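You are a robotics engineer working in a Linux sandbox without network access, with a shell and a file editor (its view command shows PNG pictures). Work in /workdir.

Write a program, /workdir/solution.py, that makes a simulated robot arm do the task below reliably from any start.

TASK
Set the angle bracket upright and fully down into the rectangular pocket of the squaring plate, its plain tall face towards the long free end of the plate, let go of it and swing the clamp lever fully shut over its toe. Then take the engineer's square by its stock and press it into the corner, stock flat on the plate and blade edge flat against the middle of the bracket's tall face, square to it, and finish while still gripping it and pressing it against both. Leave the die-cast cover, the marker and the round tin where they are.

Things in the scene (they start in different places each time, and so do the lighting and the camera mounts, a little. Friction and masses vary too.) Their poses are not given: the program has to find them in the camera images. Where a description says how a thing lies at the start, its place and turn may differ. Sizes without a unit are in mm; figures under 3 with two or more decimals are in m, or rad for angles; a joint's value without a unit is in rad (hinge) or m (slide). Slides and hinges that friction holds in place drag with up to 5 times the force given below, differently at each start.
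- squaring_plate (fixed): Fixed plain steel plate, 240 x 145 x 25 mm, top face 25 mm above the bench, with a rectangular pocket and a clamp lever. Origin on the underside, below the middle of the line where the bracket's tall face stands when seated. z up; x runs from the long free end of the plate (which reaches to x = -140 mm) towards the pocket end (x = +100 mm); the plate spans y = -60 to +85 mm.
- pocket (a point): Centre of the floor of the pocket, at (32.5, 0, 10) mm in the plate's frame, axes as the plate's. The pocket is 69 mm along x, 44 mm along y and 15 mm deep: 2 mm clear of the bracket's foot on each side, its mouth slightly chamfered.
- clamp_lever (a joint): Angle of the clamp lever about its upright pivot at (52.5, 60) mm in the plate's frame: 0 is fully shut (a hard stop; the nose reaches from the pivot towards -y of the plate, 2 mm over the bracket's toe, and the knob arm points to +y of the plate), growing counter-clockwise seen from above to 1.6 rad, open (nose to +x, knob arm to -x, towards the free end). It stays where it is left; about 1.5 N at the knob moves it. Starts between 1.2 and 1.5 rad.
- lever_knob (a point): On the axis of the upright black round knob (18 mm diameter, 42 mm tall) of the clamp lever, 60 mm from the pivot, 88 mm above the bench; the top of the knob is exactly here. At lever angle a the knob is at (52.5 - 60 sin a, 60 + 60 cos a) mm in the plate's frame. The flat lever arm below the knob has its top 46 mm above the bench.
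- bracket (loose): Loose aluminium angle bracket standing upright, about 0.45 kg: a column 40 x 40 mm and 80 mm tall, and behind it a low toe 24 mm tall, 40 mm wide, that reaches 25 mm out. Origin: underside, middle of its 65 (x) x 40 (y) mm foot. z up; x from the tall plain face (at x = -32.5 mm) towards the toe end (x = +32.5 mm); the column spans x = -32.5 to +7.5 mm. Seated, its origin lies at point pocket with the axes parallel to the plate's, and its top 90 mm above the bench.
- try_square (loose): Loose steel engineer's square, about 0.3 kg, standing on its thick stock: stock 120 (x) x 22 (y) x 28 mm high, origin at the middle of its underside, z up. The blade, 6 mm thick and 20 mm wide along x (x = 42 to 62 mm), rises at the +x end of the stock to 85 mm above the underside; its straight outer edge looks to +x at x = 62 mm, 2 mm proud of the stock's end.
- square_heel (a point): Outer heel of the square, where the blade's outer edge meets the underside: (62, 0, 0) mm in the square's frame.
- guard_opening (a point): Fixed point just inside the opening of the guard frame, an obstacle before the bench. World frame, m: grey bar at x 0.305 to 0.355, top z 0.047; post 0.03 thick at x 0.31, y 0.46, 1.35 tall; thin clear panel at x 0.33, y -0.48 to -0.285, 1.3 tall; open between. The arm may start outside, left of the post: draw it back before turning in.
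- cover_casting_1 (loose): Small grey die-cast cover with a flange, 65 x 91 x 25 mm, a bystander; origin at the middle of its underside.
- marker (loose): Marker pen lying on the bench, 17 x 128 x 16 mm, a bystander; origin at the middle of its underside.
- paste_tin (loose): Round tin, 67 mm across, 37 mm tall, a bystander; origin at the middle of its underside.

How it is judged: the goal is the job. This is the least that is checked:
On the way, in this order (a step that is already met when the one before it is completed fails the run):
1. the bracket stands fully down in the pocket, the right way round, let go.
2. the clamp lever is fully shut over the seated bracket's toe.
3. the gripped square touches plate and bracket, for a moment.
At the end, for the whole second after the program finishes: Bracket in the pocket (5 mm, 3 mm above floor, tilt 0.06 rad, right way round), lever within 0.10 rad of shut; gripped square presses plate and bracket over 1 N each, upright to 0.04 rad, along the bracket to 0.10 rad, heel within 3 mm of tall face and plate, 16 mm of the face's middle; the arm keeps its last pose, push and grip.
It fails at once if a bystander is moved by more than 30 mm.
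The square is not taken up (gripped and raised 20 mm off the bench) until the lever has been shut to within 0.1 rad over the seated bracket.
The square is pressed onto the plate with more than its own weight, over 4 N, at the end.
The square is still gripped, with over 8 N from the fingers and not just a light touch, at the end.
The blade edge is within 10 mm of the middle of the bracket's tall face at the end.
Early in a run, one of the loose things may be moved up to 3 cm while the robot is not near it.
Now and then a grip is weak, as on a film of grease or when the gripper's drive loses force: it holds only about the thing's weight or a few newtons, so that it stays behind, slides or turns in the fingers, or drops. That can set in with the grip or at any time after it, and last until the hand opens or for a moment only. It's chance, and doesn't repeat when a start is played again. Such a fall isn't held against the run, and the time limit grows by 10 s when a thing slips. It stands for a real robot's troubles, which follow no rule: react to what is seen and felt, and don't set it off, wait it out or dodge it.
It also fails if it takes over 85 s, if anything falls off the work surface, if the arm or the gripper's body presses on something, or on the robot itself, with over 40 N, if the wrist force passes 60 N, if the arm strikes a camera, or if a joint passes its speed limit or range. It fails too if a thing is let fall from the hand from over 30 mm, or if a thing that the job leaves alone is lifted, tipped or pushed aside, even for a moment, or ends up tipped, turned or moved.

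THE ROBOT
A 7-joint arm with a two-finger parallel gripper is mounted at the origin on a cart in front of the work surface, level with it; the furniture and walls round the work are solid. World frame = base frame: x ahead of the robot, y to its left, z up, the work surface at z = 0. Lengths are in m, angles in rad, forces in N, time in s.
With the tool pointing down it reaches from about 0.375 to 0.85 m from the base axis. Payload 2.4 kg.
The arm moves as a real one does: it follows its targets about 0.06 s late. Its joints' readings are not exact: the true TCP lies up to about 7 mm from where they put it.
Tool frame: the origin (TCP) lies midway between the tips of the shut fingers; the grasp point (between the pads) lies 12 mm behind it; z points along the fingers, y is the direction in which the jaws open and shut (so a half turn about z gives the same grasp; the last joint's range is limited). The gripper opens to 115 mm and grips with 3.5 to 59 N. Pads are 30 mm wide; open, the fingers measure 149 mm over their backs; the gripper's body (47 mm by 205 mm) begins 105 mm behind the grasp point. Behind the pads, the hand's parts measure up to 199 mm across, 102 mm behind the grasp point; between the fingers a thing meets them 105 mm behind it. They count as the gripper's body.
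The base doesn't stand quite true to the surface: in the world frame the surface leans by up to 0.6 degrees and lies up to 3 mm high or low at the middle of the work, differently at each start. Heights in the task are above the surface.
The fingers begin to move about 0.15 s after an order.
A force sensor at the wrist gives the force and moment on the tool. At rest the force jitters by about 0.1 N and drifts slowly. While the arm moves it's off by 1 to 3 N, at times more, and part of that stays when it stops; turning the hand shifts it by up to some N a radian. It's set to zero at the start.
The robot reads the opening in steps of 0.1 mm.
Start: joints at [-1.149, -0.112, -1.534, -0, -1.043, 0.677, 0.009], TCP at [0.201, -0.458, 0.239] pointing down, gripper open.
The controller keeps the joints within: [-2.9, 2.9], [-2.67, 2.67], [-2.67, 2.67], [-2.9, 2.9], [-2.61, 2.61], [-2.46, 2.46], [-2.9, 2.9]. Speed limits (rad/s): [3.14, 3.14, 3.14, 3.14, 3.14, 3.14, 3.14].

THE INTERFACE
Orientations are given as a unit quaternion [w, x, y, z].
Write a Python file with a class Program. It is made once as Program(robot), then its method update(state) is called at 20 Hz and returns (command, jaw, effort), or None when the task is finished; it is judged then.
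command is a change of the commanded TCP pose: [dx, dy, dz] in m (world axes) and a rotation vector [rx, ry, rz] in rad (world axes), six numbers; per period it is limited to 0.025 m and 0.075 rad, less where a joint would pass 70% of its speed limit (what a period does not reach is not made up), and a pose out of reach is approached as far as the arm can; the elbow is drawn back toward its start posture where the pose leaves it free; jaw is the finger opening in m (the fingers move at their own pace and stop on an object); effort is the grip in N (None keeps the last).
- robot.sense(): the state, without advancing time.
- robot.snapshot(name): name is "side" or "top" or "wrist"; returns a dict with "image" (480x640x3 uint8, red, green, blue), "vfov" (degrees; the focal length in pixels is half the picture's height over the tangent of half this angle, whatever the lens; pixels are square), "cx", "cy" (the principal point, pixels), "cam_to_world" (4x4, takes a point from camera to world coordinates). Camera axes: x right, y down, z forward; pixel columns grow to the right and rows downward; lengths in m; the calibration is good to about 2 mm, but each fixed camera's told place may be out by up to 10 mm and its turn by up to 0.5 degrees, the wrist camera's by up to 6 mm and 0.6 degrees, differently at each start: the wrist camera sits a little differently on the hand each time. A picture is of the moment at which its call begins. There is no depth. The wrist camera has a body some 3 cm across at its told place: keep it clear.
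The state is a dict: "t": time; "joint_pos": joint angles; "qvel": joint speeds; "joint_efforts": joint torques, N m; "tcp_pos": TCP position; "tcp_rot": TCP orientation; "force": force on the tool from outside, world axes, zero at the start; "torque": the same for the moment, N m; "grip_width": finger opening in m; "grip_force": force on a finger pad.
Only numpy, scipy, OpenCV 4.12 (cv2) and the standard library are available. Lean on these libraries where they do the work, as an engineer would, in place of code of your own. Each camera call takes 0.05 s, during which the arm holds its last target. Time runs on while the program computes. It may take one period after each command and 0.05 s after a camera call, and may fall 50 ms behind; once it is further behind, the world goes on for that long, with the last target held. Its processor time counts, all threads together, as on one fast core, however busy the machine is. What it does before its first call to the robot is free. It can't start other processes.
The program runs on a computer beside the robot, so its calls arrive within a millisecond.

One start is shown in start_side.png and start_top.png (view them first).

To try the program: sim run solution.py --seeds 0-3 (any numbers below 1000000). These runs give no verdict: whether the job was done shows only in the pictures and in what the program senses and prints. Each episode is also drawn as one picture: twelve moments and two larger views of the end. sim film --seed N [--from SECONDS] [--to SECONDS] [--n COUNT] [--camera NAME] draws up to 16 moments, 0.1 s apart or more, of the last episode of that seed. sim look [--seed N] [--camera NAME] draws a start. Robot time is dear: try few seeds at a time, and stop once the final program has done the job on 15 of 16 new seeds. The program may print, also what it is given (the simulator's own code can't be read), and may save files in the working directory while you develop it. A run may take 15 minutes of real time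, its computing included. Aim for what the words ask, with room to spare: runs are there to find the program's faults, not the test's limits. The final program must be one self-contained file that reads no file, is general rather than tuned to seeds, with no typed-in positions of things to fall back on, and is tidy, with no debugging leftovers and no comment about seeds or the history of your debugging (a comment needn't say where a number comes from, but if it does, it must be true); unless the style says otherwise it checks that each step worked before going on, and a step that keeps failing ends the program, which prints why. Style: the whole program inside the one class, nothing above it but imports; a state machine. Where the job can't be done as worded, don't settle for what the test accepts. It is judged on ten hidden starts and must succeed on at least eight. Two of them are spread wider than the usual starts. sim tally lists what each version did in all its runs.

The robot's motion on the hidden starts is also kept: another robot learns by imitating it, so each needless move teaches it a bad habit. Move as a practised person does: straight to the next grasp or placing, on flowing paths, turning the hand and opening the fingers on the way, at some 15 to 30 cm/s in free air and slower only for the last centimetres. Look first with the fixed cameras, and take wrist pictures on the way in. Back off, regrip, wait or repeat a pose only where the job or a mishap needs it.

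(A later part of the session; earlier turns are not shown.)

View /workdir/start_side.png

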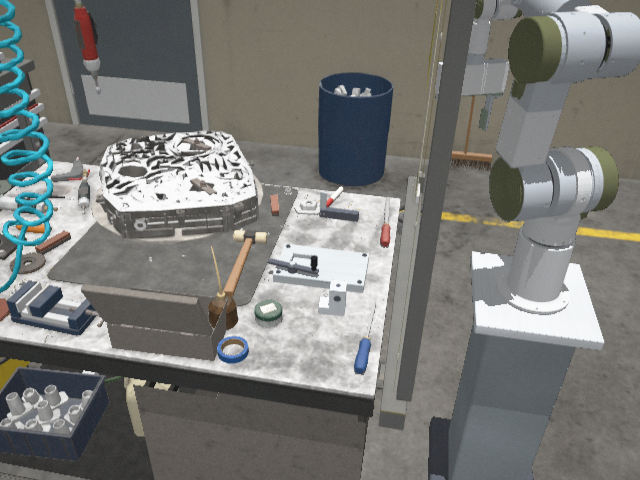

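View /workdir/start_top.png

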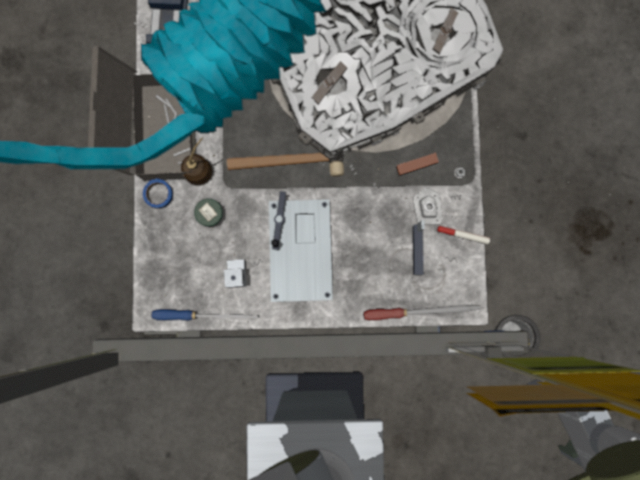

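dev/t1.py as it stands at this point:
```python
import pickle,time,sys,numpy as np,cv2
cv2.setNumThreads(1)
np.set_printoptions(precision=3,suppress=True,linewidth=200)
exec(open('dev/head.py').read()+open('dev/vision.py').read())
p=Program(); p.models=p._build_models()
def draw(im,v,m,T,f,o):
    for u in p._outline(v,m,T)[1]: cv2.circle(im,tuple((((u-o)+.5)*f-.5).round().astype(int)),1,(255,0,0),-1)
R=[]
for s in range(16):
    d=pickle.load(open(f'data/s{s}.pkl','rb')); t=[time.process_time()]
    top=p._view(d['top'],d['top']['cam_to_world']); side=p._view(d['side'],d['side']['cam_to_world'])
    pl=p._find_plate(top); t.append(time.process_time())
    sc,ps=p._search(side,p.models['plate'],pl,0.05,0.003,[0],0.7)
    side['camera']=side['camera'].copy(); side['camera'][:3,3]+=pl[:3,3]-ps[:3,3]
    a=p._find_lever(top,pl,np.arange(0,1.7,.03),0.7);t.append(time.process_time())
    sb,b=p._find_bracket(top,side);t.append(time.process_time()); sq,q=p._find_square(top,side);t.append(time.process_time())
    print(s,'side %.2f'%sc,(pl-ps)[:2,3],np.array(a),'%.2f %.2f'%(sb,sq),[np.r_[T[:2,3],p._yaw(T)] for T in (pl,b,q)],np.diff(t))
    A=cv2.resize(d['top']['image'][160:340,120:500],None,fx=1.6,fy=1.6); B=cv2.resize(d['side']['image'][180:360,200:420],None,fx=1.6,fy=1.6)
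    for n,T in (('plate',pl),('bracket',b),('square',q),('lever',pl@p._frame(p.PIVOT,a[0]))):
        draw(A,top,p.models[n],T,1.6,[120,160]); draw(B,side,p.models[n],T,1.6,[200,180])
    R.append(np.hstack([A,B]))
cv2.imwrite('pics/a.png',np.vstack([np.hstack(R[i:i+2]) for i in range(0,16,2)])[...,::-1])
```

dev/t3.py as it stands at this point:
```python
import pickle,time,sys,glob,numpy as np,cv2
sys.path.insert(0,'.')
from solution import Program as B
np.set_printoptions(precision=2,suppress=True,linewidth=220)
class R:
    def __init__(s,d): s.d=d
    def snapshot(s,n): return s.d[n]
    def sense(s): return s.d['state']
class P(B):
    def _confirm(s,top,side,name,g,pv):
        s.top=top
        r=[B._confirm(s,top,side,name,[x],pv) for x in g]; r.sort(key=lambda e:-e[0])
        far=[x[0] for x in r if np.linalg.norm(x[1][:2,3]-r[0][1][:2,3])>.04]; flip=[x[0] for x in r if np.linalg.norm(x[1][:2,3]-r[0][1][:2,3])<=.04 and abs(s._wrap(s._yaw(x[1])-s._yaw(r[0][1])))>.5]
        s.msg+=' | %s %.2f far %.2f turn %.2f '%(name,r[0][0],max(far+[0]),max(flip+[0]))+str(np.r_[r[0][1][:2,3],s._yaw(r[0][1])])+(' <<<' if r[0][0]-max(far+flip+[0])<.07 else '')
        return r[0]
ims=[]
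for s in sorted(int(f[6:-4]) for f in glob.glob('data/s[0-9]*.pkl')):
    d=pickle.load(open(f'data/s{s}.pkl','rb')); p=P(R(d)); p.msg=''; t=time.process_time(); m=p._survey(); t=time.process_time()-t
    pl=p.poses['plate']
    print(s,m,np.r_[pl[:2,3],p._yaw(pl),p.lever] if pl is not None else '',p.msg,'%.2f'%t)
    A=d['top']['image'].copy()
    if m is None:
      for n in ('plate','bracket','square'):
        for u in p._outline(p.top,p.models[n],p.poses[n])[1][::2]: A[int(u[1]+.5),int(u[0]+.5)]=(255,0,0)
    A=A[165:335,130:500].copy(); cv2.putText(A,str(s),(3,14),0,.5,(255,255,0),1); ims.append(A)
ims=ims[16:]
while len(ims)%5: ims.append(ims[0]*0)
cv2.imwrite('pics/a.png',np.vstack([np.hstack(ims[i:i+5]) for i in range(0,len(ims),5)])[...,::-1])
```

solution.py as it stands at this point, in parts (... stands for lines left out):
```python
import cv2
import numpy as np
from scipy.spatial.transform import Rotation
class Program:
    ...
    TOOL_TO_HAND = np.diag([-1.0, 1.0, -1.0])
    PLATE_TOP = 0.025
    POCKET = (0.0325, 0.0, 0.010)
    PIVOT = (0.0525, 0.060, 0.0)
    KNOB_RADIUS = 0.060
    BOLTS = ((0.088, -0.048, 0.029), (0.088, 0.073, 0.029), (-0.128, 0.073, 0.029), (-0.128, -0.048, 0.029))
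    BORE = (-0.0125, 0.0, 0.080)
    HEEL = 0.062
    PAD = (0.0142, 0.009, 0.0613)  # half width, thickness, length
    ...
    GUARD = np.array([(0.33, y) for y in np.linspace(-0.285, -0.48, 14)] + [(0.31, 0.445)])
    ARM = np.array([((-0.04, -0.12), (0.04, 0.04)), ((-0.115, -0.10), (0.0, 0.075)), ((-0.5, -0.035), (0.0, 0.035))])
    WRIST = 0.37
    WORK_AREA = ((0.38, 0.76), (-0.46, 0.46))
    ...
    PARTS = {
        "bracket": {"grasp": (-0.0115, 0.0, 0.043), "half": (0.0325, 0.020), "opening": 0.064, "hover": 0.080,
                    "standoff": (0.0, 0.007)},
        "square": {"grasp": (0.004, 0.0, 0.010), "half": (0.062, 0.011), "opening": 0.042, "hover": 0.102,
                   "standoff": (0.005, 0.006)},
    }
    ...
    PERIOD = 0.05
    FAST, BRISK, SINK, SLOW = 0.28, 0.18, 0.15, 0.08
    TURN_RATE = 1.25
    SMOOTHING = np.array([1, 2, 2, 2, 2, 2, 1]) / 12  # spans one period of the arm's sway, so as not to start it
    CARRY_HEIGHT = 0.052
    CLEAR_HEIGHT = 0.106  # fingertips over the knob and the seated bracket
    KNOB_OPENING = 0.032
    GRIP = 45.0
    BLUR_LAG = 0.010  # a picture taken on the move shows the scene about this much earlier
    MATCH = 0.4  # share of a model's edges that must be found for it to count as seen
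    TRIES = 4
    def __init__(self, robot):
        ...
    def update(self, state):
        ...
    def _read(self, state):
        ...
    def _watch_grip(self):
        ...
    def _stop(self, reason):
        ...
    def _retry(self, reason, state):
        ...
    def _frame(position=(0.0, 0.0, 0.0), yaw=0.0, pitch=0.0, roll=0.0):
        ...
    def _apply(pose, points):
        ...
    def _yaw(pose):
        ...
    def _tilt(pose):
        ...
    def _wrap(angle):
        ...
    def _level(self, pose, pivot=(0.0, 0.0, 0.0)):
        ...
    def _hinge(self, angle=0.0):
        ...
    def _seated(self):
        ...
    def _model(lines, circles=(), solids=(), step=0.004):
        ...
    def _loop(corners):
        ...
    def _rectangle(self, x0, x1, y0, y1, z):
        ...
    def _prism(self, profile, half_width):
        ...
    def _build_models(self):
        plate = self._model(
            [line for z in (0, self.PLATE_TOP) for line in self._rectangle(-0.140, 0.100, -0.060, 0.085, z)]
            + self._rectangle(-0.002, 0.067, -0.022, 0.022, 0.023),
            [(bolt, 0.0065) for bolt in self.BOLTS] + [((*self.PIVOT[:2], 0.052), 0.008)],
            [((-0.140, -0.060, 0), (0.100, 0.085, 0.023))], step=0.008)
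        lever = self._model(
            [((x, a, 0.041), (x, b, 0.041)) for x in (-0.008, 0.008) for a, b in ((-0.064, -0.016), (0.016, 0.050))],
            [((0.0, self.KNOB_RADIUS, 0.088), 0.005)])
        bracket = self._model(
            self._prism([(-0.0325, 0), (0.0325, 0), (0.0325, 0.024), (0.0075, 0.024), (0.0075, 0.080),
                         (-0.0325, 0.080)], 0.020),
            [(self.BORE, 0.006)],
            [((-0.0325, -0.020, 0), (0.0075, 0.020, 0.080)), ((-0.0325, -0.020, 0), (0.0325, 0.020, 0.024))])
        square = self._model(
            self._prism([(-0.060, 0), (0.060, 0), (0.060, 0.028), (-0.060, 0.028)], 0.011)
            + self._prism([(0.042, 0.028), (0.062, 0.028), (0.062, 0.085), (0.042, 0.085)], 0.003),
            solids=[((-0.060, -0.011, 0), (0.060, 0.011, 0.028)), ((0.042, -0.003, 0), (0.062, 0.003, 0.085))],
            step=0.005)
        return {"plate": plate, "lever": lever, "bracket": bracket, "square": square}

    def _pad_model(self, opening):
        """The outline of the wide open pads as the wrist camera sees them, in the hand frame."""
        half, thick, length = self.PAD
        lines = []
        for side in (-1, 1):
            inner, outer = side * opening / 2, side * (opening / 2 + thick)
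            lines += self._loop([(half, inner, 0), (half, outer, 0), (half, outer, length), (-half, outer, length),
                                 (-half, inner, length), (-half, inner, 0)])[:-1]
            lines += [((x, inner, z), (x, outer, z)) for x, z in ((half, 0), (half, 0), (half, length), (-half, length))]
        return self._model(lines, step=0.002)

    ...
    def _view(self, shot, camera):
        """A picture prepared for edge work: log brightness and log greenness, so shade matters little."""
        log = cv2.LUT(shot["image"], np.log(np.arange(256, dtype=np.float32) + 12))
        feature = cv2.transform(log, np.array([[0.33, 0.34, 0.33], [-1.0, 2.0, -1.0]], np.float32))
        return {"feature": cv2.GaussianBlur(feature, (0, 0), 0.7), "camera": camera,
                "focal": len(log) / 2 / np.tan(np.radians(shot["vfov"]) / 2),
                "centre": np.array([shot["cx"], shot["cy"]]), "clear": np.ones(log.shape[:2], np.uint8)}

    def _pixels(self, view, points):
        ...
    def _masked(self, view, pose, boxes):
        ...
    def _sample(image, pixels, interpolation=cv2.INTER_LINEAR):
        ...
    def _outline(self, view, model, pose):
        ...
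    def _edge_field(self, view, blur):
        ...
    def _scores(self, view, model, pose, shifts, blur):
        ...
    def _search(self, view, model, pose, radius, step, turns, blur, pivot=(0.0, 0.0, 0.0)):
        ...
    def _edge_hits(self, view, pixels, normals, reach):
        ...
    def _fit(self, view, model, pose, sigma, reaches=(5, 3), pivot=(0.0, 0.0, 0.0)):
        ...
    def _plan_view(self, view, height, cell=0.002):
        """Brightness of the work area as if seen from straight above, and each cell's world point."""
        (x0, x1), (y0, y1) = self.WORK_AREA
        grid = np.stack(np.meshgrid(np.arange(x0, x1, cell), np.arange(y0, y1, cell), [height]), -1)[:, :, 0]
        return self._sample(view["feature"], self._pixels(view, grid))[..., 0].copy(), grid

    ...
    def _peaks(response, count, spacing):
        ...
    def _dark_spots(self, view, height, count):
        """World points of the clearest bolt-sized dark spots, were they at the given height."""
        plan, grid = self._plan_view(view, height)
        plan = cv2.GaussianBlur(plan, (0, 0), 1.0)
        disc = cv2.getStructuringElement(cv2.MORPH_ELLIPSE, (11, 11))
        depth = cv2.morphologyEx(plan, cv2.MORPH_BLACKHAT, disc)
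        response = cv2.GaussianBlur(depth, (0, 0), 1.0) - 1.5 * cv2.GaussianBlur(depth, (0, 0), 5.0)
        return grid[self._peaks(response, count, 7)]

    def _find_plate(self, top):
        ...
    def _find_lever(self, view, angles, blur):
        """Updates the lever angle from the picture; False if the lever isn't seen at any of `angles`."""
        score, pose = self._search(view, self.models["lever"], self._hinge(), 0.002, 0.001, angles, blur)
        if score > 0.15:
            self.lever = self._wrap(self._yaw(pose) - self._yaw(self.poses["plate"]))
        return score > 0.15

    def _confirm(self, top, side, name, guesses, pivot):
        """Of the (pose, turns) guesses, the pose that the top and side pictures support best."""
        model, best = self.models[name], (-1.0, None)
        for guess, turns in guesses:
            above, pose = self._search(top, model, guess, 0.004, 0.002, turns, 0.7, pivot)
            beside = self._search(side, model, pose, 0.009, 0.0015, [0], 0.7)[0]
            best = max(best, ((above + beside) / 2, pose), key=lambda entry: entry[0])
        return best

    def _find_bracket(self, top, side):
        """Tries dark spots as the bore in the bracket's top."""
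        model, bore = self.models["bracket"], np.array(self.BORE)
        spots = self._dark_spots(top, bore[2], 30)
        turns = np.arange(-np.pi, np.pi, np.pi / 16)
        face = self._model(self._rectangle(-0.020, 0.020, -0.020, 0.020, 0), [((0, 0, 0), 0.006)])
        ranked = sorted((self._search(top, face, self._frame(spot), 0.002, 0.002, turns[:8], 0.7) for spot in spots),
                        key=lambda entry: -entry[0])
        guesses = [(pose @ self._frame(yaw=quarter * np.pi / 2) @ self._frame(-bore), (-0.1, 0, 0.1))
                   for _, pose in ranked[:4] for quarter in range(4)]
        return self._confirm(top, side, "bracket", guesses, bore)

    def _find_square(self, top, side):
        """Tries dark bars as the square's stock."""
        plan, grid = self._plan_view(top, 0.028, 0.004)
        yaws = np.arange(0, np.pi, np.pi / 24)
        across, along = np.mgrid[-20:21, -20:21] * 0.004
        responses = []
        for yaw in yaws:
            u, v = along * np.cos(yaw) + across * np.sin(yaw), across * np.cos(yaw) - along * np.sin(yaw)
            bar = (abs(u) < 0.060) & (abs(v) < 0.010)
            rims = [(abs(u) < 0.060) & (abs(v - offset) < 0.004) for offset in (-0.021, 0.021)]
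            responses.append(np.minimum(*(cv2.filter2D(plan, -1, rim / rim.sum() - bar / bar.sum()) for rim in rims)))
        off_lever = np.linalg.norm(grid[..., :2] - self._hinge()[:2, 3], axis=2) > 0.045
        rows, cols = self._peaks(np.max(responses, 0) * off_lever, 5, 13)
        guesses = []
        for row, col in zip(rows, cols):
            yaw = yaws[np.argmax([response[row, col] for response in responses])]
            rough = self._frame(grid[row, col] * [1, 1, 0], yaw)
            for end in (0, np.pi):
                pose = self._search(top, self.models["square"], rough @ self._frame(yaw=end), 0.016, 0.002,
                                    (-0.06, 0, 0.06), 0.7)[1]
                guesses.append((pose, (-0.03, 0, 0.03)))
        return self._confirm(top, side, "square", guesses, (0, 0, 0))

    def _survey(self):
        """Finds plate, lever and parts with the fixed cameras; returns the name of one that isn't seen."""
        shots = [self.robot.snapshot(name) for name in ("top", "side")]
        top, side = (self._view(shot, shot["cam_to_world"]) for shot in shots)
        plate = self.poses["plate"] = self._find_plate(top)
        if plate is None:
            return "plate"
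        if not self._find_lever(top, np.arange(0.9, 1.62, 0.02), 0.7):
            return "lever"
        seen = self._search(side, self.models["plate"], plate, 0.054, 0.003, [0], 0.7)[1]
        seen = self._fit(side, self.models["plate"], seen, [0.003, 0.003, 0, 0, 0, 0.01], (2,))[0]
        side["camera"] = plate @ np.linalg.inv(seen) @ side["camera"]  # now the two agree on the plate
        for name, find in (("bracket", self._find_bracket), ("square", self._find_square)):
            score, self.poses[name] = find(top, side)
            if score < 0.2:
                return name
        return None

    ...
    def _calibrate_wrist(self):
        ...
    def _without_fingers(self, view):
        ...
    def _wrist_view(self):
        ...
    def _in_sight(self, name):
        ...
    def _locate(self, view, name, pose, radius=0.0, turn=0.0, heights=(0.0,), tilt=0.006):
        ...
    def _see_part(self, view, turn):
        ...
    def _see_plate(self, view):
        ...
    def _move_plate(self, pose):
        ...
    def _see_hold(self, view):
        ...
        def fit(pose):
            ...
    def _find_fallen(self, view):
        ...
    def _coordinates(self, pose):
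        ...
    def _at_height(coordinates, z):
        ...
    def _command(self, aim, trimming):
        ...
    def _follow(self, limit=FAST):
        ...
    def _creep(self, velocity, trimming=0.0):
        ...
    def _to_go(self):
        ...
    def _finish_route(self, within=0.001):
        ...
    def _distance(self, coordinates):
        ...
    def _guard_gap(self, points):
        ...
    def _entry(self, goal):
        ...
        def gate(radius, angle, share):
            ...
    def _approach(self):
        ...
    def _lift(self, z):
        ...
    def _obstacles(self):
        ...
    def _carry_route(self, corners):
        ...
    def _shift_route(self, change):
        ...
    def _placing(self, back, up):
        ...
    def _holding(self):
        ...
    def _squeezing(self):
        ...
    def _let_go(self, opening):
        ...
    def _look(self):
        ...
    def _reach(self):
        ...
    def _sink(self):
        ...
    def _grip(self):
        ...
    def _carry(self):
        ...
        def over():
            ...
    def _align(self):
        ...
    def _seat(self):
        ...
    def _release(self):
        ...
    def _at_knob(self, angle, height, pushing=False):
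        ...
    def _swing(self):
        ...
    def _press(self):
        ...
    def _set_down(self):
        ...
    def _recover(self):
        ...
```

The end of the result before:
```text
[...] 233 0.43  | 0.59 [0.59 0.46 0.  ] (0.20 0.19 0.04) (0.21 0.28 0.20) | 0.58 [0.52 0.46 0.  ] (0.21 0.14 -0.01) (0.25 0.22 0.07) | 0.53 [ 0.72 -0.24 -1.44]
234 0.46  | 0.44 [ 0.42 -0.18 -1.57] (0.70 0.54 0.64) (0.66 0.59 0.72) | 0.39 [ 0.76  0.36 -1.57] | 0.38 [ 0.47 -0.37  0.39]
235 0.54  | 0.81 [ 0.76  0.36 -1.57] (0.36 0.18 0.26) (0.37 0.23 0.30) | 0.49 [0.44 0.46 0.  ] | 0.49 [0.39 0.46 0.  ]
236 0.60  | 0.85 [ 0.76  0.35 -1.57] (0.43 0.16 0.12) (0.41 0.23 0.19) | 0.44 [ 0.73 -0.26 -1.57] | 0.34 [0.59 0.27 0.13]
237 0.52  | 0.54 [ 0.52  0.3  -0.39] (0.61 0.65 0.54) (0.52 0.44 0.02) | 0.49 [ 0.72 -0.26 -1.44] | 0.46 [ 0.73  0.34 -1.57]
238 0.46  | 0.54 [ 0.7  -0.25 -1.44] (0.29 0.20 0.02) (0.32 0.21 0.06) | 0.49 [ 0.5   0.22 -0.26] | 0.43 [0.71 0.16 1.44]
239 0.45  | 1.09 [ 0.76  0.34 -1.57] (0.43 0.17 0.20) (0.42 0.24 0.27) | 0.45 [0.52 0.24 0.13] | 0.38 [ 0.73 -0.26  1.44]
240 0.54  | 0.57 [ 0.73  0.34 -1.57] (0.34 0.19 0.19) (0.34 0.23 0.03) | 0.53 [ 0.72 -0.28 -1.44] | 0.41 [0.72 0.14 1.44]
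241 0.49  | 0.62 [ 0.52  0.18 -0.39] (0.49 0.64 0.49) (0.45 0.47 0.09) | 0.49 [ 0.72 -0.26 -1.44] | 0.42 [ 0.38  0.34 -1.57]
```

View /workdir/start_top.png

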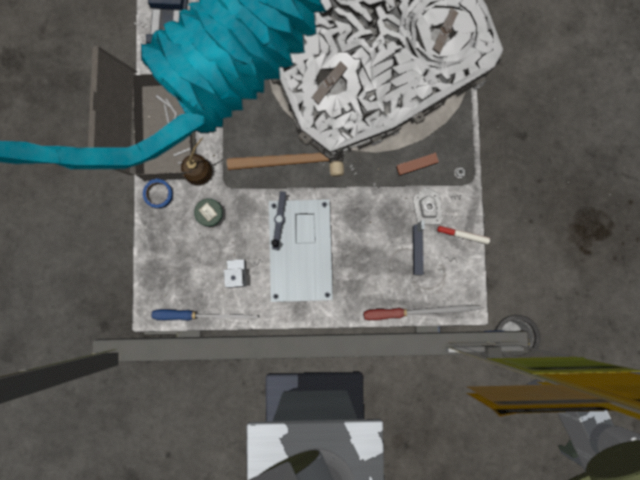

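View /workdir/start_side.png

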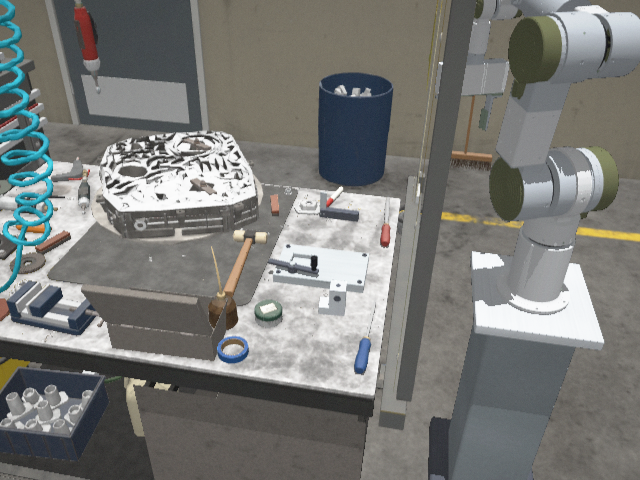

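```bash
cd /workdir && python3 -c "
import pickle,cv2,numpy as np
r=[]
for s in (205,234,103,226):
    d=pickle.load(open(f'data/s{s}.pkl','rb'))
    r.append(np.hstack([cv2.resize(d['top']['image'][165:335,120:500],None,fx=2,fy=2),cv2.resize(d['side']['image'][170:390,170:430],(402,340))]))
cv2.imwrite('pics/a.png',np.vstack(r)[...,::-1])"
```

View /workdir/pics/a.png

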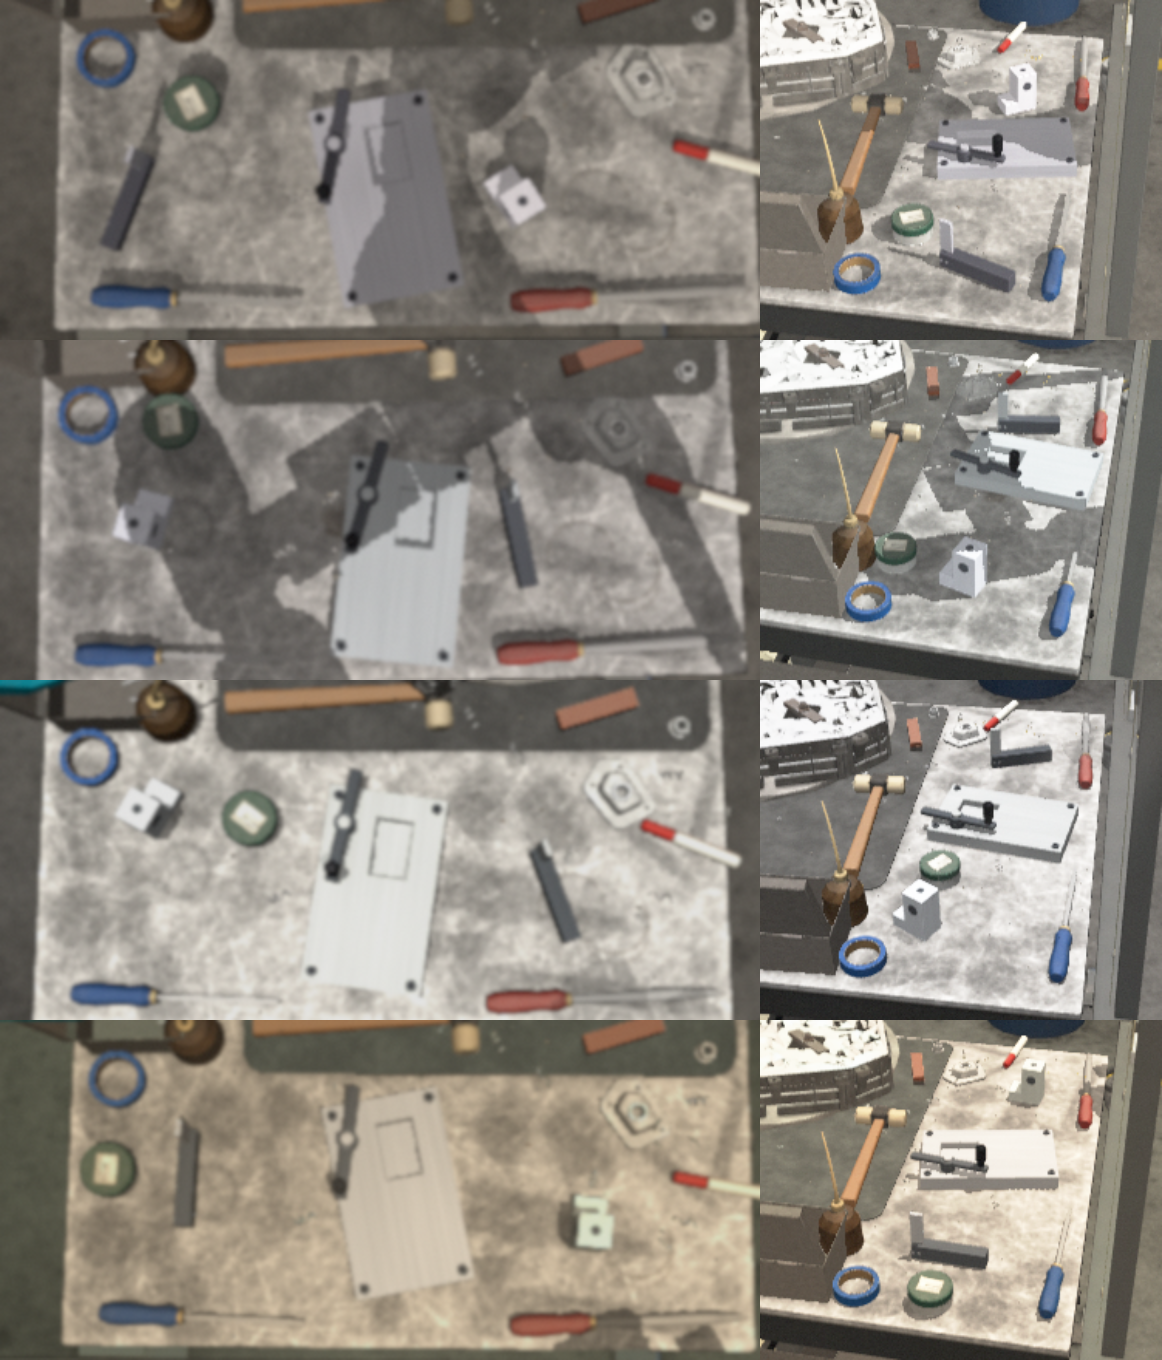

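```bash
cd /workdir && python3 - <<'E'
import re
s=open('dev/vision.py').read()
old=s[s.index("    def _confirm("):s.index("    def _survey(")]
new='''    def _confirm(self, top, side, name, guesses, pivot):
        """Of the guessed poses, (score, pose) of the one that the top and side pictures support best.

        The edges that tell the part's ends apart count extra. In doubt, the lesser turn to the plate wins.
        """
        model, end, best = self.models[name], self.models[name + " end"], (-1.0, None)
        for guess in guesses:
            above, pose = self._search(top, model, guess, 0.004, 0.002, (-0.06, 0, 0.06), 0.7, pivot)
            beside, seen = self._search(side, model, pose, 0.012, 0.0015, [0], 0.7)
            telling = self._search(side, end, seen, 0.0015, 0.0015, [0], 0.7)[0]
            turn = self._yaw(pose) - self._yaw(self.poses["plate"])
            best = max(best, ((above + beside + telling) / 3 + 0.08 * np.cos(turn), pose), key=lambda entry: entry[0])
        return best

    def _find_bracket(self, top, side):
        """Tries dark spots as the bore in the bracket's top."""
        bore = np.array(self.BORE)
        face = self._model(self._rectangle(-0.020, 0.020, -0.020, 0.020, 0), [((0, 0, 0), 0.006)])
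        ranked = sorted((self._search(top, face, self._frame(spot), 0.002, 0.002, np.arange(8) * np.pi / 16, 0.7)
                         for spot in self._dark_spots(top, bore[2], 30)), key=lambda entry: -entry[0])
        guesses = [pose @ self._frame(yaw=quarter * np.pi / 2) @ self._frame(-bore)
                   for _, pose in ranked[:4] for quarter in range(4)]
        return self._confirm(top, side, "bracket", guesses, bore)

    def _find_square(self, top, side):
        """Tries dark, colourless bars beside the plate as the square's stock."""
        plan, grid = self._plan_view(top, 0.028, 0.004)
        tint = plan - plan.mean(2, keepdims=True)
        colour = np.linalg.norm(tint - np.median(tint, (0, 1)), axis=2)
        plan = plan.mean(2) + 2 * colour
        yaws = np.arange(0, np.pi, np.pi / 24)
        across, along = np.mgrid[-20:21, -20:21] * 0.004
        responses = []
        for yaw in yaws:
            u, v = along * np.cos(yaw) + across * np.sin(yaw), across * np.cos(yaw) - along * np.sin(yaw)
            bar = (abs(u) < 0.060) & (abs(v) < 0.010)
            rims = [(abs(u) < 0.060) & (abs(v - offset) < 0.005) for offset in (-0.026, 0.026)]
            responses.append(np.minimum(*(cv2.filter2D(plan, -1, rim / rim.sum() - bar / bar.sum()) for rim in rims)))
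        local = self._apply(np.linalg.inv(self.poses["plate"]), grid)
        beside = (abs(local[..., 0] + 0.02) > 0.14) | (abs(local[..., 1] - 0.0125) > 0.0925)
        bars = []
        for row, col in zip(*self._peaks(np.max(responses, 0) * beside, 16, 17)):
            rough = self._frame(grid[row, col] * [1, 1, 0], yaws[np.argmax([each[row, col] for each in responses])])
            score, pose = self._search(top, self.models["square"], rough, 0.018, 0.003, (-0.06, 0, 0.06), 0.7)
            spine = self._apply(pose, np.linspace((-0.05, 0, 0.028), (0.04, 0, 0.028), 10))
            cells = (spine - grid[0, 0])[None, :, :2] / 0.004
            bars.append((score - self._sample(colour, cells).mean(), pose))
        guesses = [pose @ self._frame(yaw=end) for _, pose in sorted(bars, key=lambda entry: -entry[0])[:3]
                   for end in (0, np.pi)]
        self.bars=bars
        return self._confirm(top, side, "square", guesses, (0, 0, 0))

'''
s=s.replace(old,new)
s=s.replace('''        """Brightness of the work area as if''','''        """Log colours of the work area as if''')
s=s.replace('''return self._sample(view["feature"], self._pixels(view, grid))[..., 0].copy(), grid''','''return self._sample(view["log"], self._pixels(view, grid)), grid''')
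s=s.replace('''plan = cv2.GaussianBlur(plan, (0, 0), 1.0)
        disc''','''plan = cv2.GaussianBlur(plan.mean(2), (0, 0), 1.4)
        disc''')
s=s.replace('''return {"feature": cv2.GaussianBlur(feature, (0, 0), 0.7), "camera": camera,''','''return {"log": log, "feature": cv2.GaussianBlur(feature, (0, 0), 0.7), "camera": camera,''')
old=s[s.index("        square = self._model(\n"):s.index("    def _pad_model")]
new='''        toe = self._model(self._prism([(0.0075, 0), (0.0325, 0), (0.0325, 0.024), (0.0075, 0.024)], 0.020),
                          solids=bracket["solids"])
        blade = self._prism([(0.042, 0.028), (0.062, 0.028), (0.062, 0.085), (0.042, 0.085)], 0.003)
        square = self._model(
            self._prism([(-0.060, 0), (0.060, 0), (0.060, 0.028), (-0.060, 0.028)], 0.011) + blade,
            solids=[((-0.060, -0.011, 0), (0.060, 0.011, 0.028)), ((0.042, -0.003, 0), (0.062, 0.003, 0.085))],
            step=0.005)
        return {"plate": plate, "lever": lever, "bracket": bracket, "bracket end": toe,
                "square": square, "square end": self._model(blade, solids=square["solids"])}

'''
s=s.replace(old,new)
open('dev/vision.py','w').write(s)
t=open('dev/t3.py').read()
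t=t.replace("print(s,m,","print(s,m,np.sort([b[0] for b in p.bars])[::-1][:4],")
open('dev/t3.py','w').write(t)
E
cat dev/head.py dev/vision.py dev/motion.py > solution.py; python3 dev/t3.py
```

```text
0 None [0.36 0.32 0.32 0.3 ] [0.61 0.   0.22 1.42]  | bracket 0.49 far 0.17 turn 0.23 [0.57 0.34 0.79] | square 0.56 far 0.30 turn 0.27 [ 0.62 -0.13 -0.33] 0.28
1 None [0.52 0.48 0.31 0.28] [ 0.56 -0.03 -0.11  1.32]  | bracket 0.59 far 0.31 turn 0.32 [ 0.48  0.28 -0.39] | square 0.67 far 0.38 turn 0.23 [ 0.52 -0.22  0.38] 0.22
2 None [0.45 0.35 0.29 0.29] [0.58 0.04 0.27 1.28]  | bracket 0.57 far 0.19 turn 0.43 [ 0.5   0.3  -0.06] | square 0.47 far 0.44 turn 0.17 [ 0.61 -0.13 -0.32] <<< 0.23
3 None [0.51 0.41 0.37 0.36] [0.53 0.01 0.05 1.34]  | bracket 0.54 far 0.48 turn 0.34 [ 0.51  0.16 -0.33] <<< | square 0.72 far 0.43 turn 0.26 [ 0.55 -0.17  0.13] 0.23
4 None [0.54 0.52 0.31 0.28] [ 0.56 -0.03 -0.14  1.4 ]  | bracket 0.56 far 0.27 turn 0.43 [0.62 0.25 0.06] | square 0.60 far 0.48 turn 0.26 [ 0.49 -0.3  -0.33] 0.22
Traceback (most recent call last):
  File "/workdir/dev/t3.py", line 18, in <module>
    d=pickle.load(open(f'data/s{s}.pkl','rb')); p=P(R(d)); p.msg=''; t=time.process_time(); m=p._survey(); t=time.process_time()-t
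                                                                                              ~~~~~~~~~^^
  File "/workdir/solution.py", line 461, in _survey
    score, self.poses[name] = find(top, side)
                              ~~~~^^^^^^^^^^^
  File "/workdir/solution.py", line 418, in _find_bracket
    return self._confirm(top, side, "bracket", guesses, bore)
           ~~~~~~~~~~~~~^^^^^^^^^^^^^^^^^^^^^^^^^^^^^^^^^^^^^
  File "/workdir/dev/t3.py", line 12, in _confirm
    r=[B._confirm(s,top,side,name,[x],pv) for x in g]; r.sort(key=lambda e:-e[0])
       ~~~~~~~~~~^^^^^^^^^^^^^^^^^^^^^^^^
  File "/workdir/solution.py", line 405, in _confirm
    telling = self._search(side, end, seen, 0.0015, 0.0015, [0], 0.7)[0]
              ~~~~~~~~~~~~^^^^^^^^^^^^^^^^^^^^^^^^^^^^^^^^^^^^^^^^^^^
  File "/workdir/solution.py", line 298, in _search
    scores = self._scores(view, model, trial, shifts, blur)
  File "/workdir/solution.py", line 286, in _scores
    field = cv2.remap(self._edge_field(view, blur), x * scale + cx, y * scale + cy, cv2.INTER_NEAREST)
cv2.error: OpenCV(4.12.0) /io/opencv/modules/imgproc/src/imgwarp.cpp:1703: error: (-215:Assertion failed) !_map1.empty() in function 'remap'
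```

```bash
cd /workdir && python3 - <<'E'
s=open('dev/vision.py').read()
old=s[s.index("        bracket = self._model(\n"):s.index("    def _pad_model")]
new='''        toe = self._prism([(0.0075, 0.024), (0.0325, 0.024), (0.0325, 0), (0.0075, 0)], 0.020)
        bracket = self._prism([(-0.0325, 0), (0.0325, 0), (0.0325, 0.024), (0.0075, 0.024), (0.0075, 0.080),
                               (-0.0325, 0.080)], 0.020)
        bracket_body = {"circles": [(self.BORE, 0.006)], "solids": [
            ((-0.0325, -0.020, 0), (0.0075, 0.020, 0.080)), ((-0.0325, -0.020, 0), (0.0325, 0.020, 0.024))]}
        blade = self._prism([(0.042, 0.028), (0.062, 0.028), (0.062, 0.085), (0.042, 0.085)], 0.003)
        square = self._prism([(-0.060, 0), (0.060, 0), (0.060, 0.028), (-0.060, 0.028)], 0.011) + blade
        square_body = {"step": 0.005, "solids": [
            ((-0.060, -0.011, 0), (0.060, 0.011, 0.028)), ((0.042, -0.003, 0), (0.062, 0.003, 0.085))]}
        # The "afar" models count twice the edges that tell a part's ends apart.
        return {"plate": plate, "lever": lever,
                "bracket": self._model(bracket, **bracket_body),
                "bracket afar": self._model(bracket + toe, **bracket_body),
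                "square": self._model(square, **square_body),
                "square afar": self._model(square + blade, **square_body)}

'''
s=s.replace(old,new)
old=s[s.index("    def _confirm("):s.index("    def _find_bracket(")]
new='''    def _confirm(self, top, side, name, guesses, pivot):
        """(score, pose) of the guess that both pictures support best; in doubt, the one less turned to the plate."""
        model, best = self.models[name + " afar"], (-1.0, None)
        for guess in guesses:
            above, pose = self._search(top, model, guess, 0.004, 0.002, (-0.06, 0, 0.06), 0.7, pivot)
            beside = self._search(side, model, pose, 0.012, 0.0015, [0], 0.7)[0]
            turn = self._yaw(pose) - self._yaw(self.poses["plate"])
            best = max(best, ((above + beside) / 2 + 0.08 * np.cos(turn), pose), key=lambda entry: entry[0])
        return best

'''
s=s.replace(old,new)
open('dev/vision.py','w').write(s)
E
cat dev/head.py dev/vision.py dev/motion.py > solution.py; python3 dev/t3.py
```

```text
0 None [0.36 0.32 0.32 0.3 ] [0.61 0.   0.22 1.42]  | bracket 0.51 far 0.26 turn 0.28 [0.57 0.34 0.79] | square 0.51 far 0.32 turn 0.30 [ 0.62 -0.13 -0.33] 0.24
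1 None [0.52 0.48 0.31 0.28] [ 0.56 -0.03 -0.11  1.32]  | bracket 0.63 far 0.27 turn 0.35 [ 0.48  0.28 -0.39] | square 0.70 far 0.43 turn 0.28 [ 0.52 -0.22  0.38] 0.23
2 None [0.45 0.35 0.29 0.29] [0.58 0.04 0.27 1.28]  | bracket 0.57 far 0.22 turn 0.41 [ 0.5   0.3  -0.06] | square 0.45 far 0.44 turn 0.21 [ 0.41 -0.3   1.5 ] <<< 0.23
3 None [0.51 0.41 0.37 0.36] [0.53 0.01 0.05 1.34]  | bracket 0.57 far 0.29 turn 0.34 [ 0.51  0.16 -0.33] | square 0.66 far 0.47 turn 0.35 [ 0.54 -0.17  0.19] 0.23
4 None [0.54 0.52 0.31 0.28] [ 0.56 -0.03 -0.14  1.4 ]  | bracket 0.57 far 0.25 turn 0.33 [0.62 0.25 0.06] | square 0.61 far 0.49 turn 0.36 [ 0.49 -0.3  -0.33] 0.23
5 None [0.41 0.33 0.28 0.26] [ 0.58  0.13 -0.    1.42]  | bracket 0.57 far 0.21 turn 0.45 [0.56 0.31 0.26] | square 0.60 far 0.31 turn 0.35 [ 0.57 -0.18 -0.06] 0.23
6 None [0.58 0.46 0.34 0.32] [ 0.57  0.01 -0.04  1.46]  | bracket 0.48 far 0.16 turn 0.39 [ 0.53 -0.24  0.73] | square 0.65 far 0.51 turn 0.31 [ 0.55  0.35 -0.12] 0.22
7 None [0.74 0.52 0.51 0.35] [ 0.57 -0.05 -0.29  1.46]  | bracket 0.48 far 0.21 turn 0.33 [ 0.55 -0.18 -0.14] | square 0.73 far 0.58 turn 0.40 [ 0.54  0.26 -0.12] 0.21
8 None [0.51 0.41 0.32 0.28] [ 0.57 -0.02  0.12  1.2 ]  | bracket 0.55 far 0.17 turn 0.36 [ 0.61 -0.14  0.59] | square 0.58 far 0.48 turn 0.32 [ 0.5   0.18 -0.65] 0.22
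9 None [0.64 0.46 0.34 0.32] [ 0.59  0.03 -0.01  1.36]  | bracket 0.50 far 0.21 turn 0.26 [ 0.51 -0.2  -0.65] | square 0.66 far 0.57 turn 0.38 [ 0.59  0.27 -0.13] 0.22
10 None [0.62 0.53 0.51 0.4 ] [ 0.6  -0.   -0.22  1.44]  | bracket 0.50 far 0.17 turn 0.35 [0.57 0.24 0.  ] | square 0.62 far 0.46 turn 0.32 [ 0.5  -0.22  0.13] 0.22
11 None [0.62 0.61 0.59 0.55] [ 0.56  0.06 -0.04  1.3 ]  | bracket 0.59 far 0.31 turn 0.31 [ 0.51 -0.13 -0.45] | square 0.59 far 0.58 turn 0.55 [0.37 0.29 1.57] <<< 0.23
12 None [0.5 0.3 0.3 0.3] [ 0.57  0.01 -0.03  1.36]  | bracket 0.51 far 0.24 turn 0.40 [ 0.51 -0.16 -0.06] | square 0.64 far 0.20 turn 0.42 [ 0.56  0.2  -0.13] 0.22
13 None [0.59 0.39 0.39 0.31] [ 0.59  0.02 -0.05  1.32]  | bracket 0.48 far 0.28 turn 0.31 [0.53 0.37 0.65] | square 0.56 far 0.53 turn 0.35 [ 0.59 -0.22  0.39] <<< 0.21
14 None [0.53 0.52 0.44 0.31] [ 0.56  0.06 -0.12  1.38]  | bracket 0.48 far 0.14 turn 0.36 [ 0.62 -0.11  0.2 ] | square 0.62 far 0.40 turn 0.35 [0.52 0.38 0.  ] 0.22
15 None [0.56 0.45 0.34 0.3 ] [0.6  0.01 0.19 1.52]  | bracket 0.53 far 0.32 turn 0.40 [0.56 0.2  0.  ] | square 0.64 far 0.46 turn 0.32 [ 0.56 -0.23 -0.33] 0.22
100 None [0.57 0.56 0.41 0.4 ] [ 0.58 -0.07  0.18  1.38]  | bracket 0.46 far 0.29 turn 0.35 [ 0.49 -0.25 -0.14] | square 0.66 far 0.57 turn 0.27 [ 0.57  0.2  -0.71] 0.22
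101 None [0.66 0.4  0.36 0.33] [ 0.57 -0.03 -0.07  1.5 ]  | bracket 0.62 far 0.28 turn 0.40 [0.49 0.32 0.  ] | square 0.64 far 0.55 turn 0.31 [ 0.58 -0.18 -0.39] 0.22
102 None [0.6  0.39 0.33 0.33] [0.57 0.03 0.17 1.22]  | bracket 0.55 far 0.17 turn 0.29 [ 0.6  -0.18 -0.2 ] | square 0.63 far 0.61 turn 0.48 [ 0.39 -0.18  1.57] <<< 0.23
103 None [0.43 0.4  0.32 0.31] [ 0.55  0.02 -0.14  1.5 ]  | bracket 0.61 far 0.23 turn 0.40 [ 0.64  0.3  -0.45] | square 0.63 far 0.57 turn 0.37 [ 0.53 -0.19  0.39] <<< 0.23
104 None [0.38 0.29 0.29 0.27] [0.54 0.04 0.21 1.36]  | bracket 0.48 far 0.26 turn 0.30 [ 0.62 -0.17  0.26] | square 0.60 far 0.29 turn 0.30 [0.52 0.36 0.07] 0.22
105 None [0.58 0.32 0.31 0.31] [0.61 0.   0.28 1.36]  | bracket 0.51 far 0.20 turn 0.31 [ 0.5  -0.27 -0.33] | square 0.73 far 0.36 turn 0.41 [0.53 0.26 0.2 ] 0.21
200 None [0.52 0.48 0.35 0.29] [ 0.55  0.   -0.24  1.44]  | bracket 0.59 far 0.30 turn 0.48 [0.58 0.28 0.2 ] | square 0.66 far 0.46 turn 0.30 [ 0.53 -0.26  0.45] 0.22
201 None [0.67 0.54 0.39 0.31] [0.57 0.03 0.04 1.48]  | bracket 0.65 far 0.31 turn 0.42 [ 0.54  0.34 -0.06] | square 0.64 far 0.55 turn 0.40 [ 0.53 -0.23 -0.2 ] 0.21
202 None [0.51 0.4  0.39 0.36] [ 0.57 -0.01 -0.21  1.24]  | bracket 0.52 far 0.24 turn 0.45 [ 0.49 -0.14  0.06] <<< | square 0.42 far 0.36 turn 0.25 [ 0.41 -0.3   1.5 ] <<< 0.22
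203 None [0.53 0.51 0.4  0.39] [ 0.55  0.01 -0.11  1.36]  | bracket 0.55 far 0.26 turn 0.33 [0.56 0.22 0.14] | square 0.44 far 0.41 turn 0.36 [ 0.38 -0.17  1.63] <<< 0.22
204 None [0.43 0.42 0.31 0.29] [0.6  0.1  0.01 1.38]  | bracket 0.59 far 0.19 turn 0.42 [ 0.51  0.39 -0.06] | square 0.64 far 0.35 turn 0.32 [ 0.52 -0.12 -0.33] 0.22
205 None [0.62 0.56 0.49 0.38] [0.55 0.02 0.18 1.22]  | bracket 0.55 far 0.30 turn 0.28 [ 0.52 -0.12  0.53] | square 0.63 far 0.55 turn 0.55 [ 0.42 -0.2   1.63] 0.22
206 None [0.53 0.46 0.32 0.31] [ 0.56 -0.02 -0.1   1.4 ]  | bracket 0.67 far 0.27 turn 0.39 [ 0.53  0.38 -0.39] | square 0.65 far 0.44 turn 0.36 [ 0.5  -0.26  0.06] 0.21
207 None [0.61 0.37 0.3  0.27] [0.56 0.   0.19 1.3 ]  | bracket 0.47 far 0.28 turn 0.41 [ 0.47 -0.25 -0.06] <<< | square 0.59 far 0.57 turn 0.32 [ 0.58  0.3  -0.13] <<< 0.21
208 None [0.6  0.36 0.35 0.3 ] [ 0.56 -0.03  0.12  1.36]  | bracket 0.60 far 0.17 turn 0.49 [ 0.51 -0.33  0.33] | square 0.73 far 0.29 turn 0.40 [0.55 0.28 0.2 ] 0.20
209 None [0.65 0.58 0.45 0.36] [ 0.56 -0.05  0.25  1.34]  | bracket 0.46 far 0.20 turn 0.23 [ 0.52 -0.25 -0.33] | square 0.65 far 0.56 turn 0.43 [ 0.38 -0.19  1.57] 0.20
210 None [0.62 0.49 0.36 0.29] [ 0.59 -0.09  0.07  1.44]  | bracket 0.59 far 0.25 turn 0.35 [ 0.5   0.18 -0.14] | square 0.69 far 0.49 turn 0.30 [ 0.5  -0.27  0.38] 0.21
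211 None [0.63 0.32 0.31 0.29] [0.52 0.01 0.   1.46]  | bracket 0.45 far 0.31 turn 0.29 [ 0.54 -0.24 -0.2 ] | square 0.57 far 0.34 turn 0.47 [0.38 0.29 1.51] 0.21
212 None [0.48 0.45 0.38 0.32] [ 0.54 -0.04 -0.17  1.34]  | bracket 0.56 far 0.22 turn 0.41 [0.57 0.22 0.06] | square 0.65 far 0.44 turn 0.35 [ 0.54 -0.22  0.  ] 0.21
213 None [0.53 0.44 0.4  0.37] [ 0.58  0.06 -0.06  1.32]  | bracket 0.56 far 0.29 turn 0.39 [ 0.47 -0.1  -0.14] | square 0.63 far 0.46 turn 0.34 [0.5  0.22 0.2 ] 0.21
214 None [0.49 0.42 0.38 0.33] [0.56 0.03 0.16 1.4 ]  | bracket 0.61 far 0.31 turn 0.45 [ 0.5   0.38 -0.33] | square 0.66 far 0.51 turn 0.38 [ 0.51 -0.14  0.32] 0.21
215 None [0.66 0.62 0.37 0.35] [0.55 0.   0.17 1.34]  | bracket 0.50 far 0.30 turn 0.36 [ 0.56 -0.16  0.  ] | square 0.64 far 0.61 turn 0.46 [ 0.38 -0.18  1.57] <<< 0.21
216 None [0.65 0.59 0.5  0.36] [ 0.57 -0.04 -0.13  1.26]  | bracket 0.53 far 0.34 turn 0.33 [0.52 0.25 0.2 ] | square 0.69 far 0.61 turn 0.38 [ 0.51 -0.18 -0.13] 0.21
217 None [0.47 0.46 0.34 0.3 ] [0.55 0.03 0.3  1.26]  | bracket 0.61 far 0.18 turn 0.45 [ 0.49  0.3  -0.33] | square 0.63 far 0.44 turn 0.37 [ 0.58 -0.16  0.2 ] 0.21
218 None [0.69 0.57 0.35 0.33] [0.6  0.02 0.08 1.48]  | bracket 0.60 far 0.22 turn 0.37 [ 0.59  0.35 -0.26] | square 0.64 far 0.54 turn 0.49 [ 0.38 -0.19  1.51] 0.20
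219 None [0.56 0.4  0.36 0.33] [ 0.6   0.05 -0.08  1.46]  | bracket 0.52 far 0.26 turn 0.40 [ 0.52 -0.18  0.26] | square 0.51 far 0.37 turn 0.50 [ 0.37  0.34 -1.57] <<< 0.20
220 None [0.64 0.46 0.4  0.33] [0.58 0.04 0.09 1.24]  | bracket 0.54 far 0.28 turn 0.39 [0.61 0.22 0.2 ] | square 0.62 far 0.62 turn 0.45 [ 0.39 -0.18  1.57] <<< 0.21
221 None [0.51 0.5  0.39 0.35] [0.57 0.   0.1  1.26]  | bracket 0.56 far 0.33 turn 0.44 [ 0.59 -0.19  0.  ] | square 0.64 far 0.56 turn 0.37 [0.53 0.33 0.26] 0.20
222 None [0.58 0.36 0.28 0.28] [ 0.54 -0.02 -0.03  1.3 ]  | bracket 0.49 far 0.25 turn 0.33 [ 0.64 -0.14 -0.06] | square 0.72 far 0.33 turn 0.45 [0.55 0.19 0.  ] 0.20
223 None [0.73 0.47 0.34 0.32] [ 0.6   0.02 -0.11  1.38]  | bracket 0.59 far 0.33 turn 0.34 [0.51 0.24 0.33] | square 0.65 far 0.56 turn 0.45 [ 0.39 -0.18  1.57] 0.21
224 None [0.55 0.44 0.29 0.29] [ 0.59  0.   -0.1   1.22]  | bracket 0.60 far 0.26 turn 0.32 [ 0.5   0.31 -0.45] | square 0.62 far 0.49 turn 0.33 [ 0.51 -0.25 -0.2 ] 0.21
225 None [0.39 0.35 0.28 0.26] [0.55 0.03 0.21 1.46]  | bracket 0.47 far 0.24 turn 0.24 [ 0.59 -0.15  0.  ] | square 0.65 far 0.32 turn 0.29 [0.55 0.21 0.51] 0.20
226 None [0.58 0.55 0.46 0.3 ] [0.59 0.01 0.2  1.26]  | bracket 0.43 far 0.26 turn 0.35 [ 0.53 -0.22 -0.14] | square 0.65 far 0.52 turn 0.40 [ 0.59  0.27 -0.06] 0.20
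227 None [0.53 0.39 0.33 0.28] [ 0.58 -0.   -0.28  1.36]  | bracket 0.48 far 0.26 turn 0.35 [ 0.53 -0.19  0.65] | square 0.48 far 0.45 turn 0.28 [ 0.53  0.27 -0.45] <<< 0.20
228 None [0.67 0.57 0.42 0.37] [0.6  0.04 0.27 1.4 ]  | bracket 0.56 far 0.27 turn 0.39 [ 0.53  0.29 -0.06] | square 0.68 far 0.63 turn 0.45 [ 0.38 -0.19  1.57] <<< 0.20
229 None [0.53 0.51 0.33 0.32] [0.58 0.1  0.13 1.3 ]  | bracket 0.53 far 0.28 turn 0.24 [ 0.59 -0.13 -0.26] | square 0.61 far 0.52 turn 0.32 [0.51 0.29 0.27] 0.20
230 None [0.54 0.39 0.38 0.32] [ 0.6  -0.   -0.28  1.2 ]  | bracket 0.61 far 0.18 turn 0.47 [ 0.51  0.28 -0.73] | square 0.60 far 0.46 turn 0.35 [ 0.56 -0.17  0.51] 0.20
231 None [0.65 0.58 0.57 0.46] [0.59 0.   0.15 1.48]  | bracket 0.59 far 0.26 turn 0.39 [ 0.54  0.18 -0.92] | square 0.59 far 0.54 turn 0.46 [ 0.38 -0.19  1.45] <<< 0.20
232 None [0.52 0.52 0.34 0.28] [ 0.57  0.07 -0.15  1.38]  | bracket 0.50 far 0.21 turn 0.35 [ 0.48 -0.22 -0.14] | square 0.59 far 0.44 turn 0.35 [ 0.53  0.2  -0.13] 0.20
233 None [0.65 0.43 0.42 0.39] [0.58 0.06 0.13 1.48]  | bracket 0.43 far 0.30 turn 0.41 [ 0.54 -0.22  0.33] <<< | square 0.65 far 0.55 turn 0.37 [ 0.41 -0.29  1.57] 0.20
234 None [0.65 0.63 0.43 0.41] [ 0.53 -0.03 -0.13  1.38]  | bracket 0.61 far 0.27 turn 0.37 [ 0.57  0.29 -0.26] | square 0.65 far 0.54 turn 0.64 [ 0.42 -0.19 -1.57] <<< 0.20
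235 None [0.59 0.5  0.42 0.33] [ 0.59 -0.01 -0.24  1.26]  | bracket 0.53 far 0.22 turn 0.52 [0.56 0.27 0.06] <<< | square 0.59 far 0.50 turn 0.29 [ 0.52 -0.17  0.26] 0.20
236 None [0.56 0.48 0.47 0.35] [ 0.61  0.   -0.2   1.46]  | bracket 0.52 far 0.24 turn 0.40 [ 0.49 -0.21  0.06] | square 0.70 far 0.52 turn 0.40 [0.59 0.27 0.19] 0.20
237 None [0.56 0.43 0.39 0.39] [ 0.56  0.08 -0.11  1.28]  | bracket 0.47 far 0.22 turn 0.26 [ 0.54 -0.1   0.45] | square 0.66 far 0.46 turn 0.29 [ 0.52  0.31 -0.39] 0.21
238 None [0.39 0.31 0.29 0.27] [0.55 0.02 0.11 1.3 ]  | bracket 0.46 far 0.34 turn 0.36 [ 0.52 -0.27  0.06] | square 0.54 far 0.28 turn 0.32 [ 0.5   0.23 -0.26] 0.20
239 None [0.53 0.52 0.39 0.35] [0.58 0.08 0.09 1.48]  | bracket 0.50 far 0.20 turn 0.37 [ 0.59 -0.22  0.2 ] | square 0.74 far 0.43 turn 0.33 [0.51 0.25 0.13] 0.21
240 None [0.52 0.5  0.3  0.29] [ 0.52 -0.02 -0.13  1.36]  | bracket 0.54 far 0.27 turn 0.41 [ 0.5  -0.26 -0.14] | square 0.68 far 0.44 turn 0.36 [0.5  0.27 0.45] 0.21
241 None [0.65 0.57 0.39 0.36] [ 0.56 -0.01 -0.22  1.22]  | bracket 0.42 far 0.31 turn 0.22 [ 0.52 -0.22 -0.59] | square 0.65 far 0.52 turn 0.46 [ 0.38 -0.18  1.57] 0.21
```

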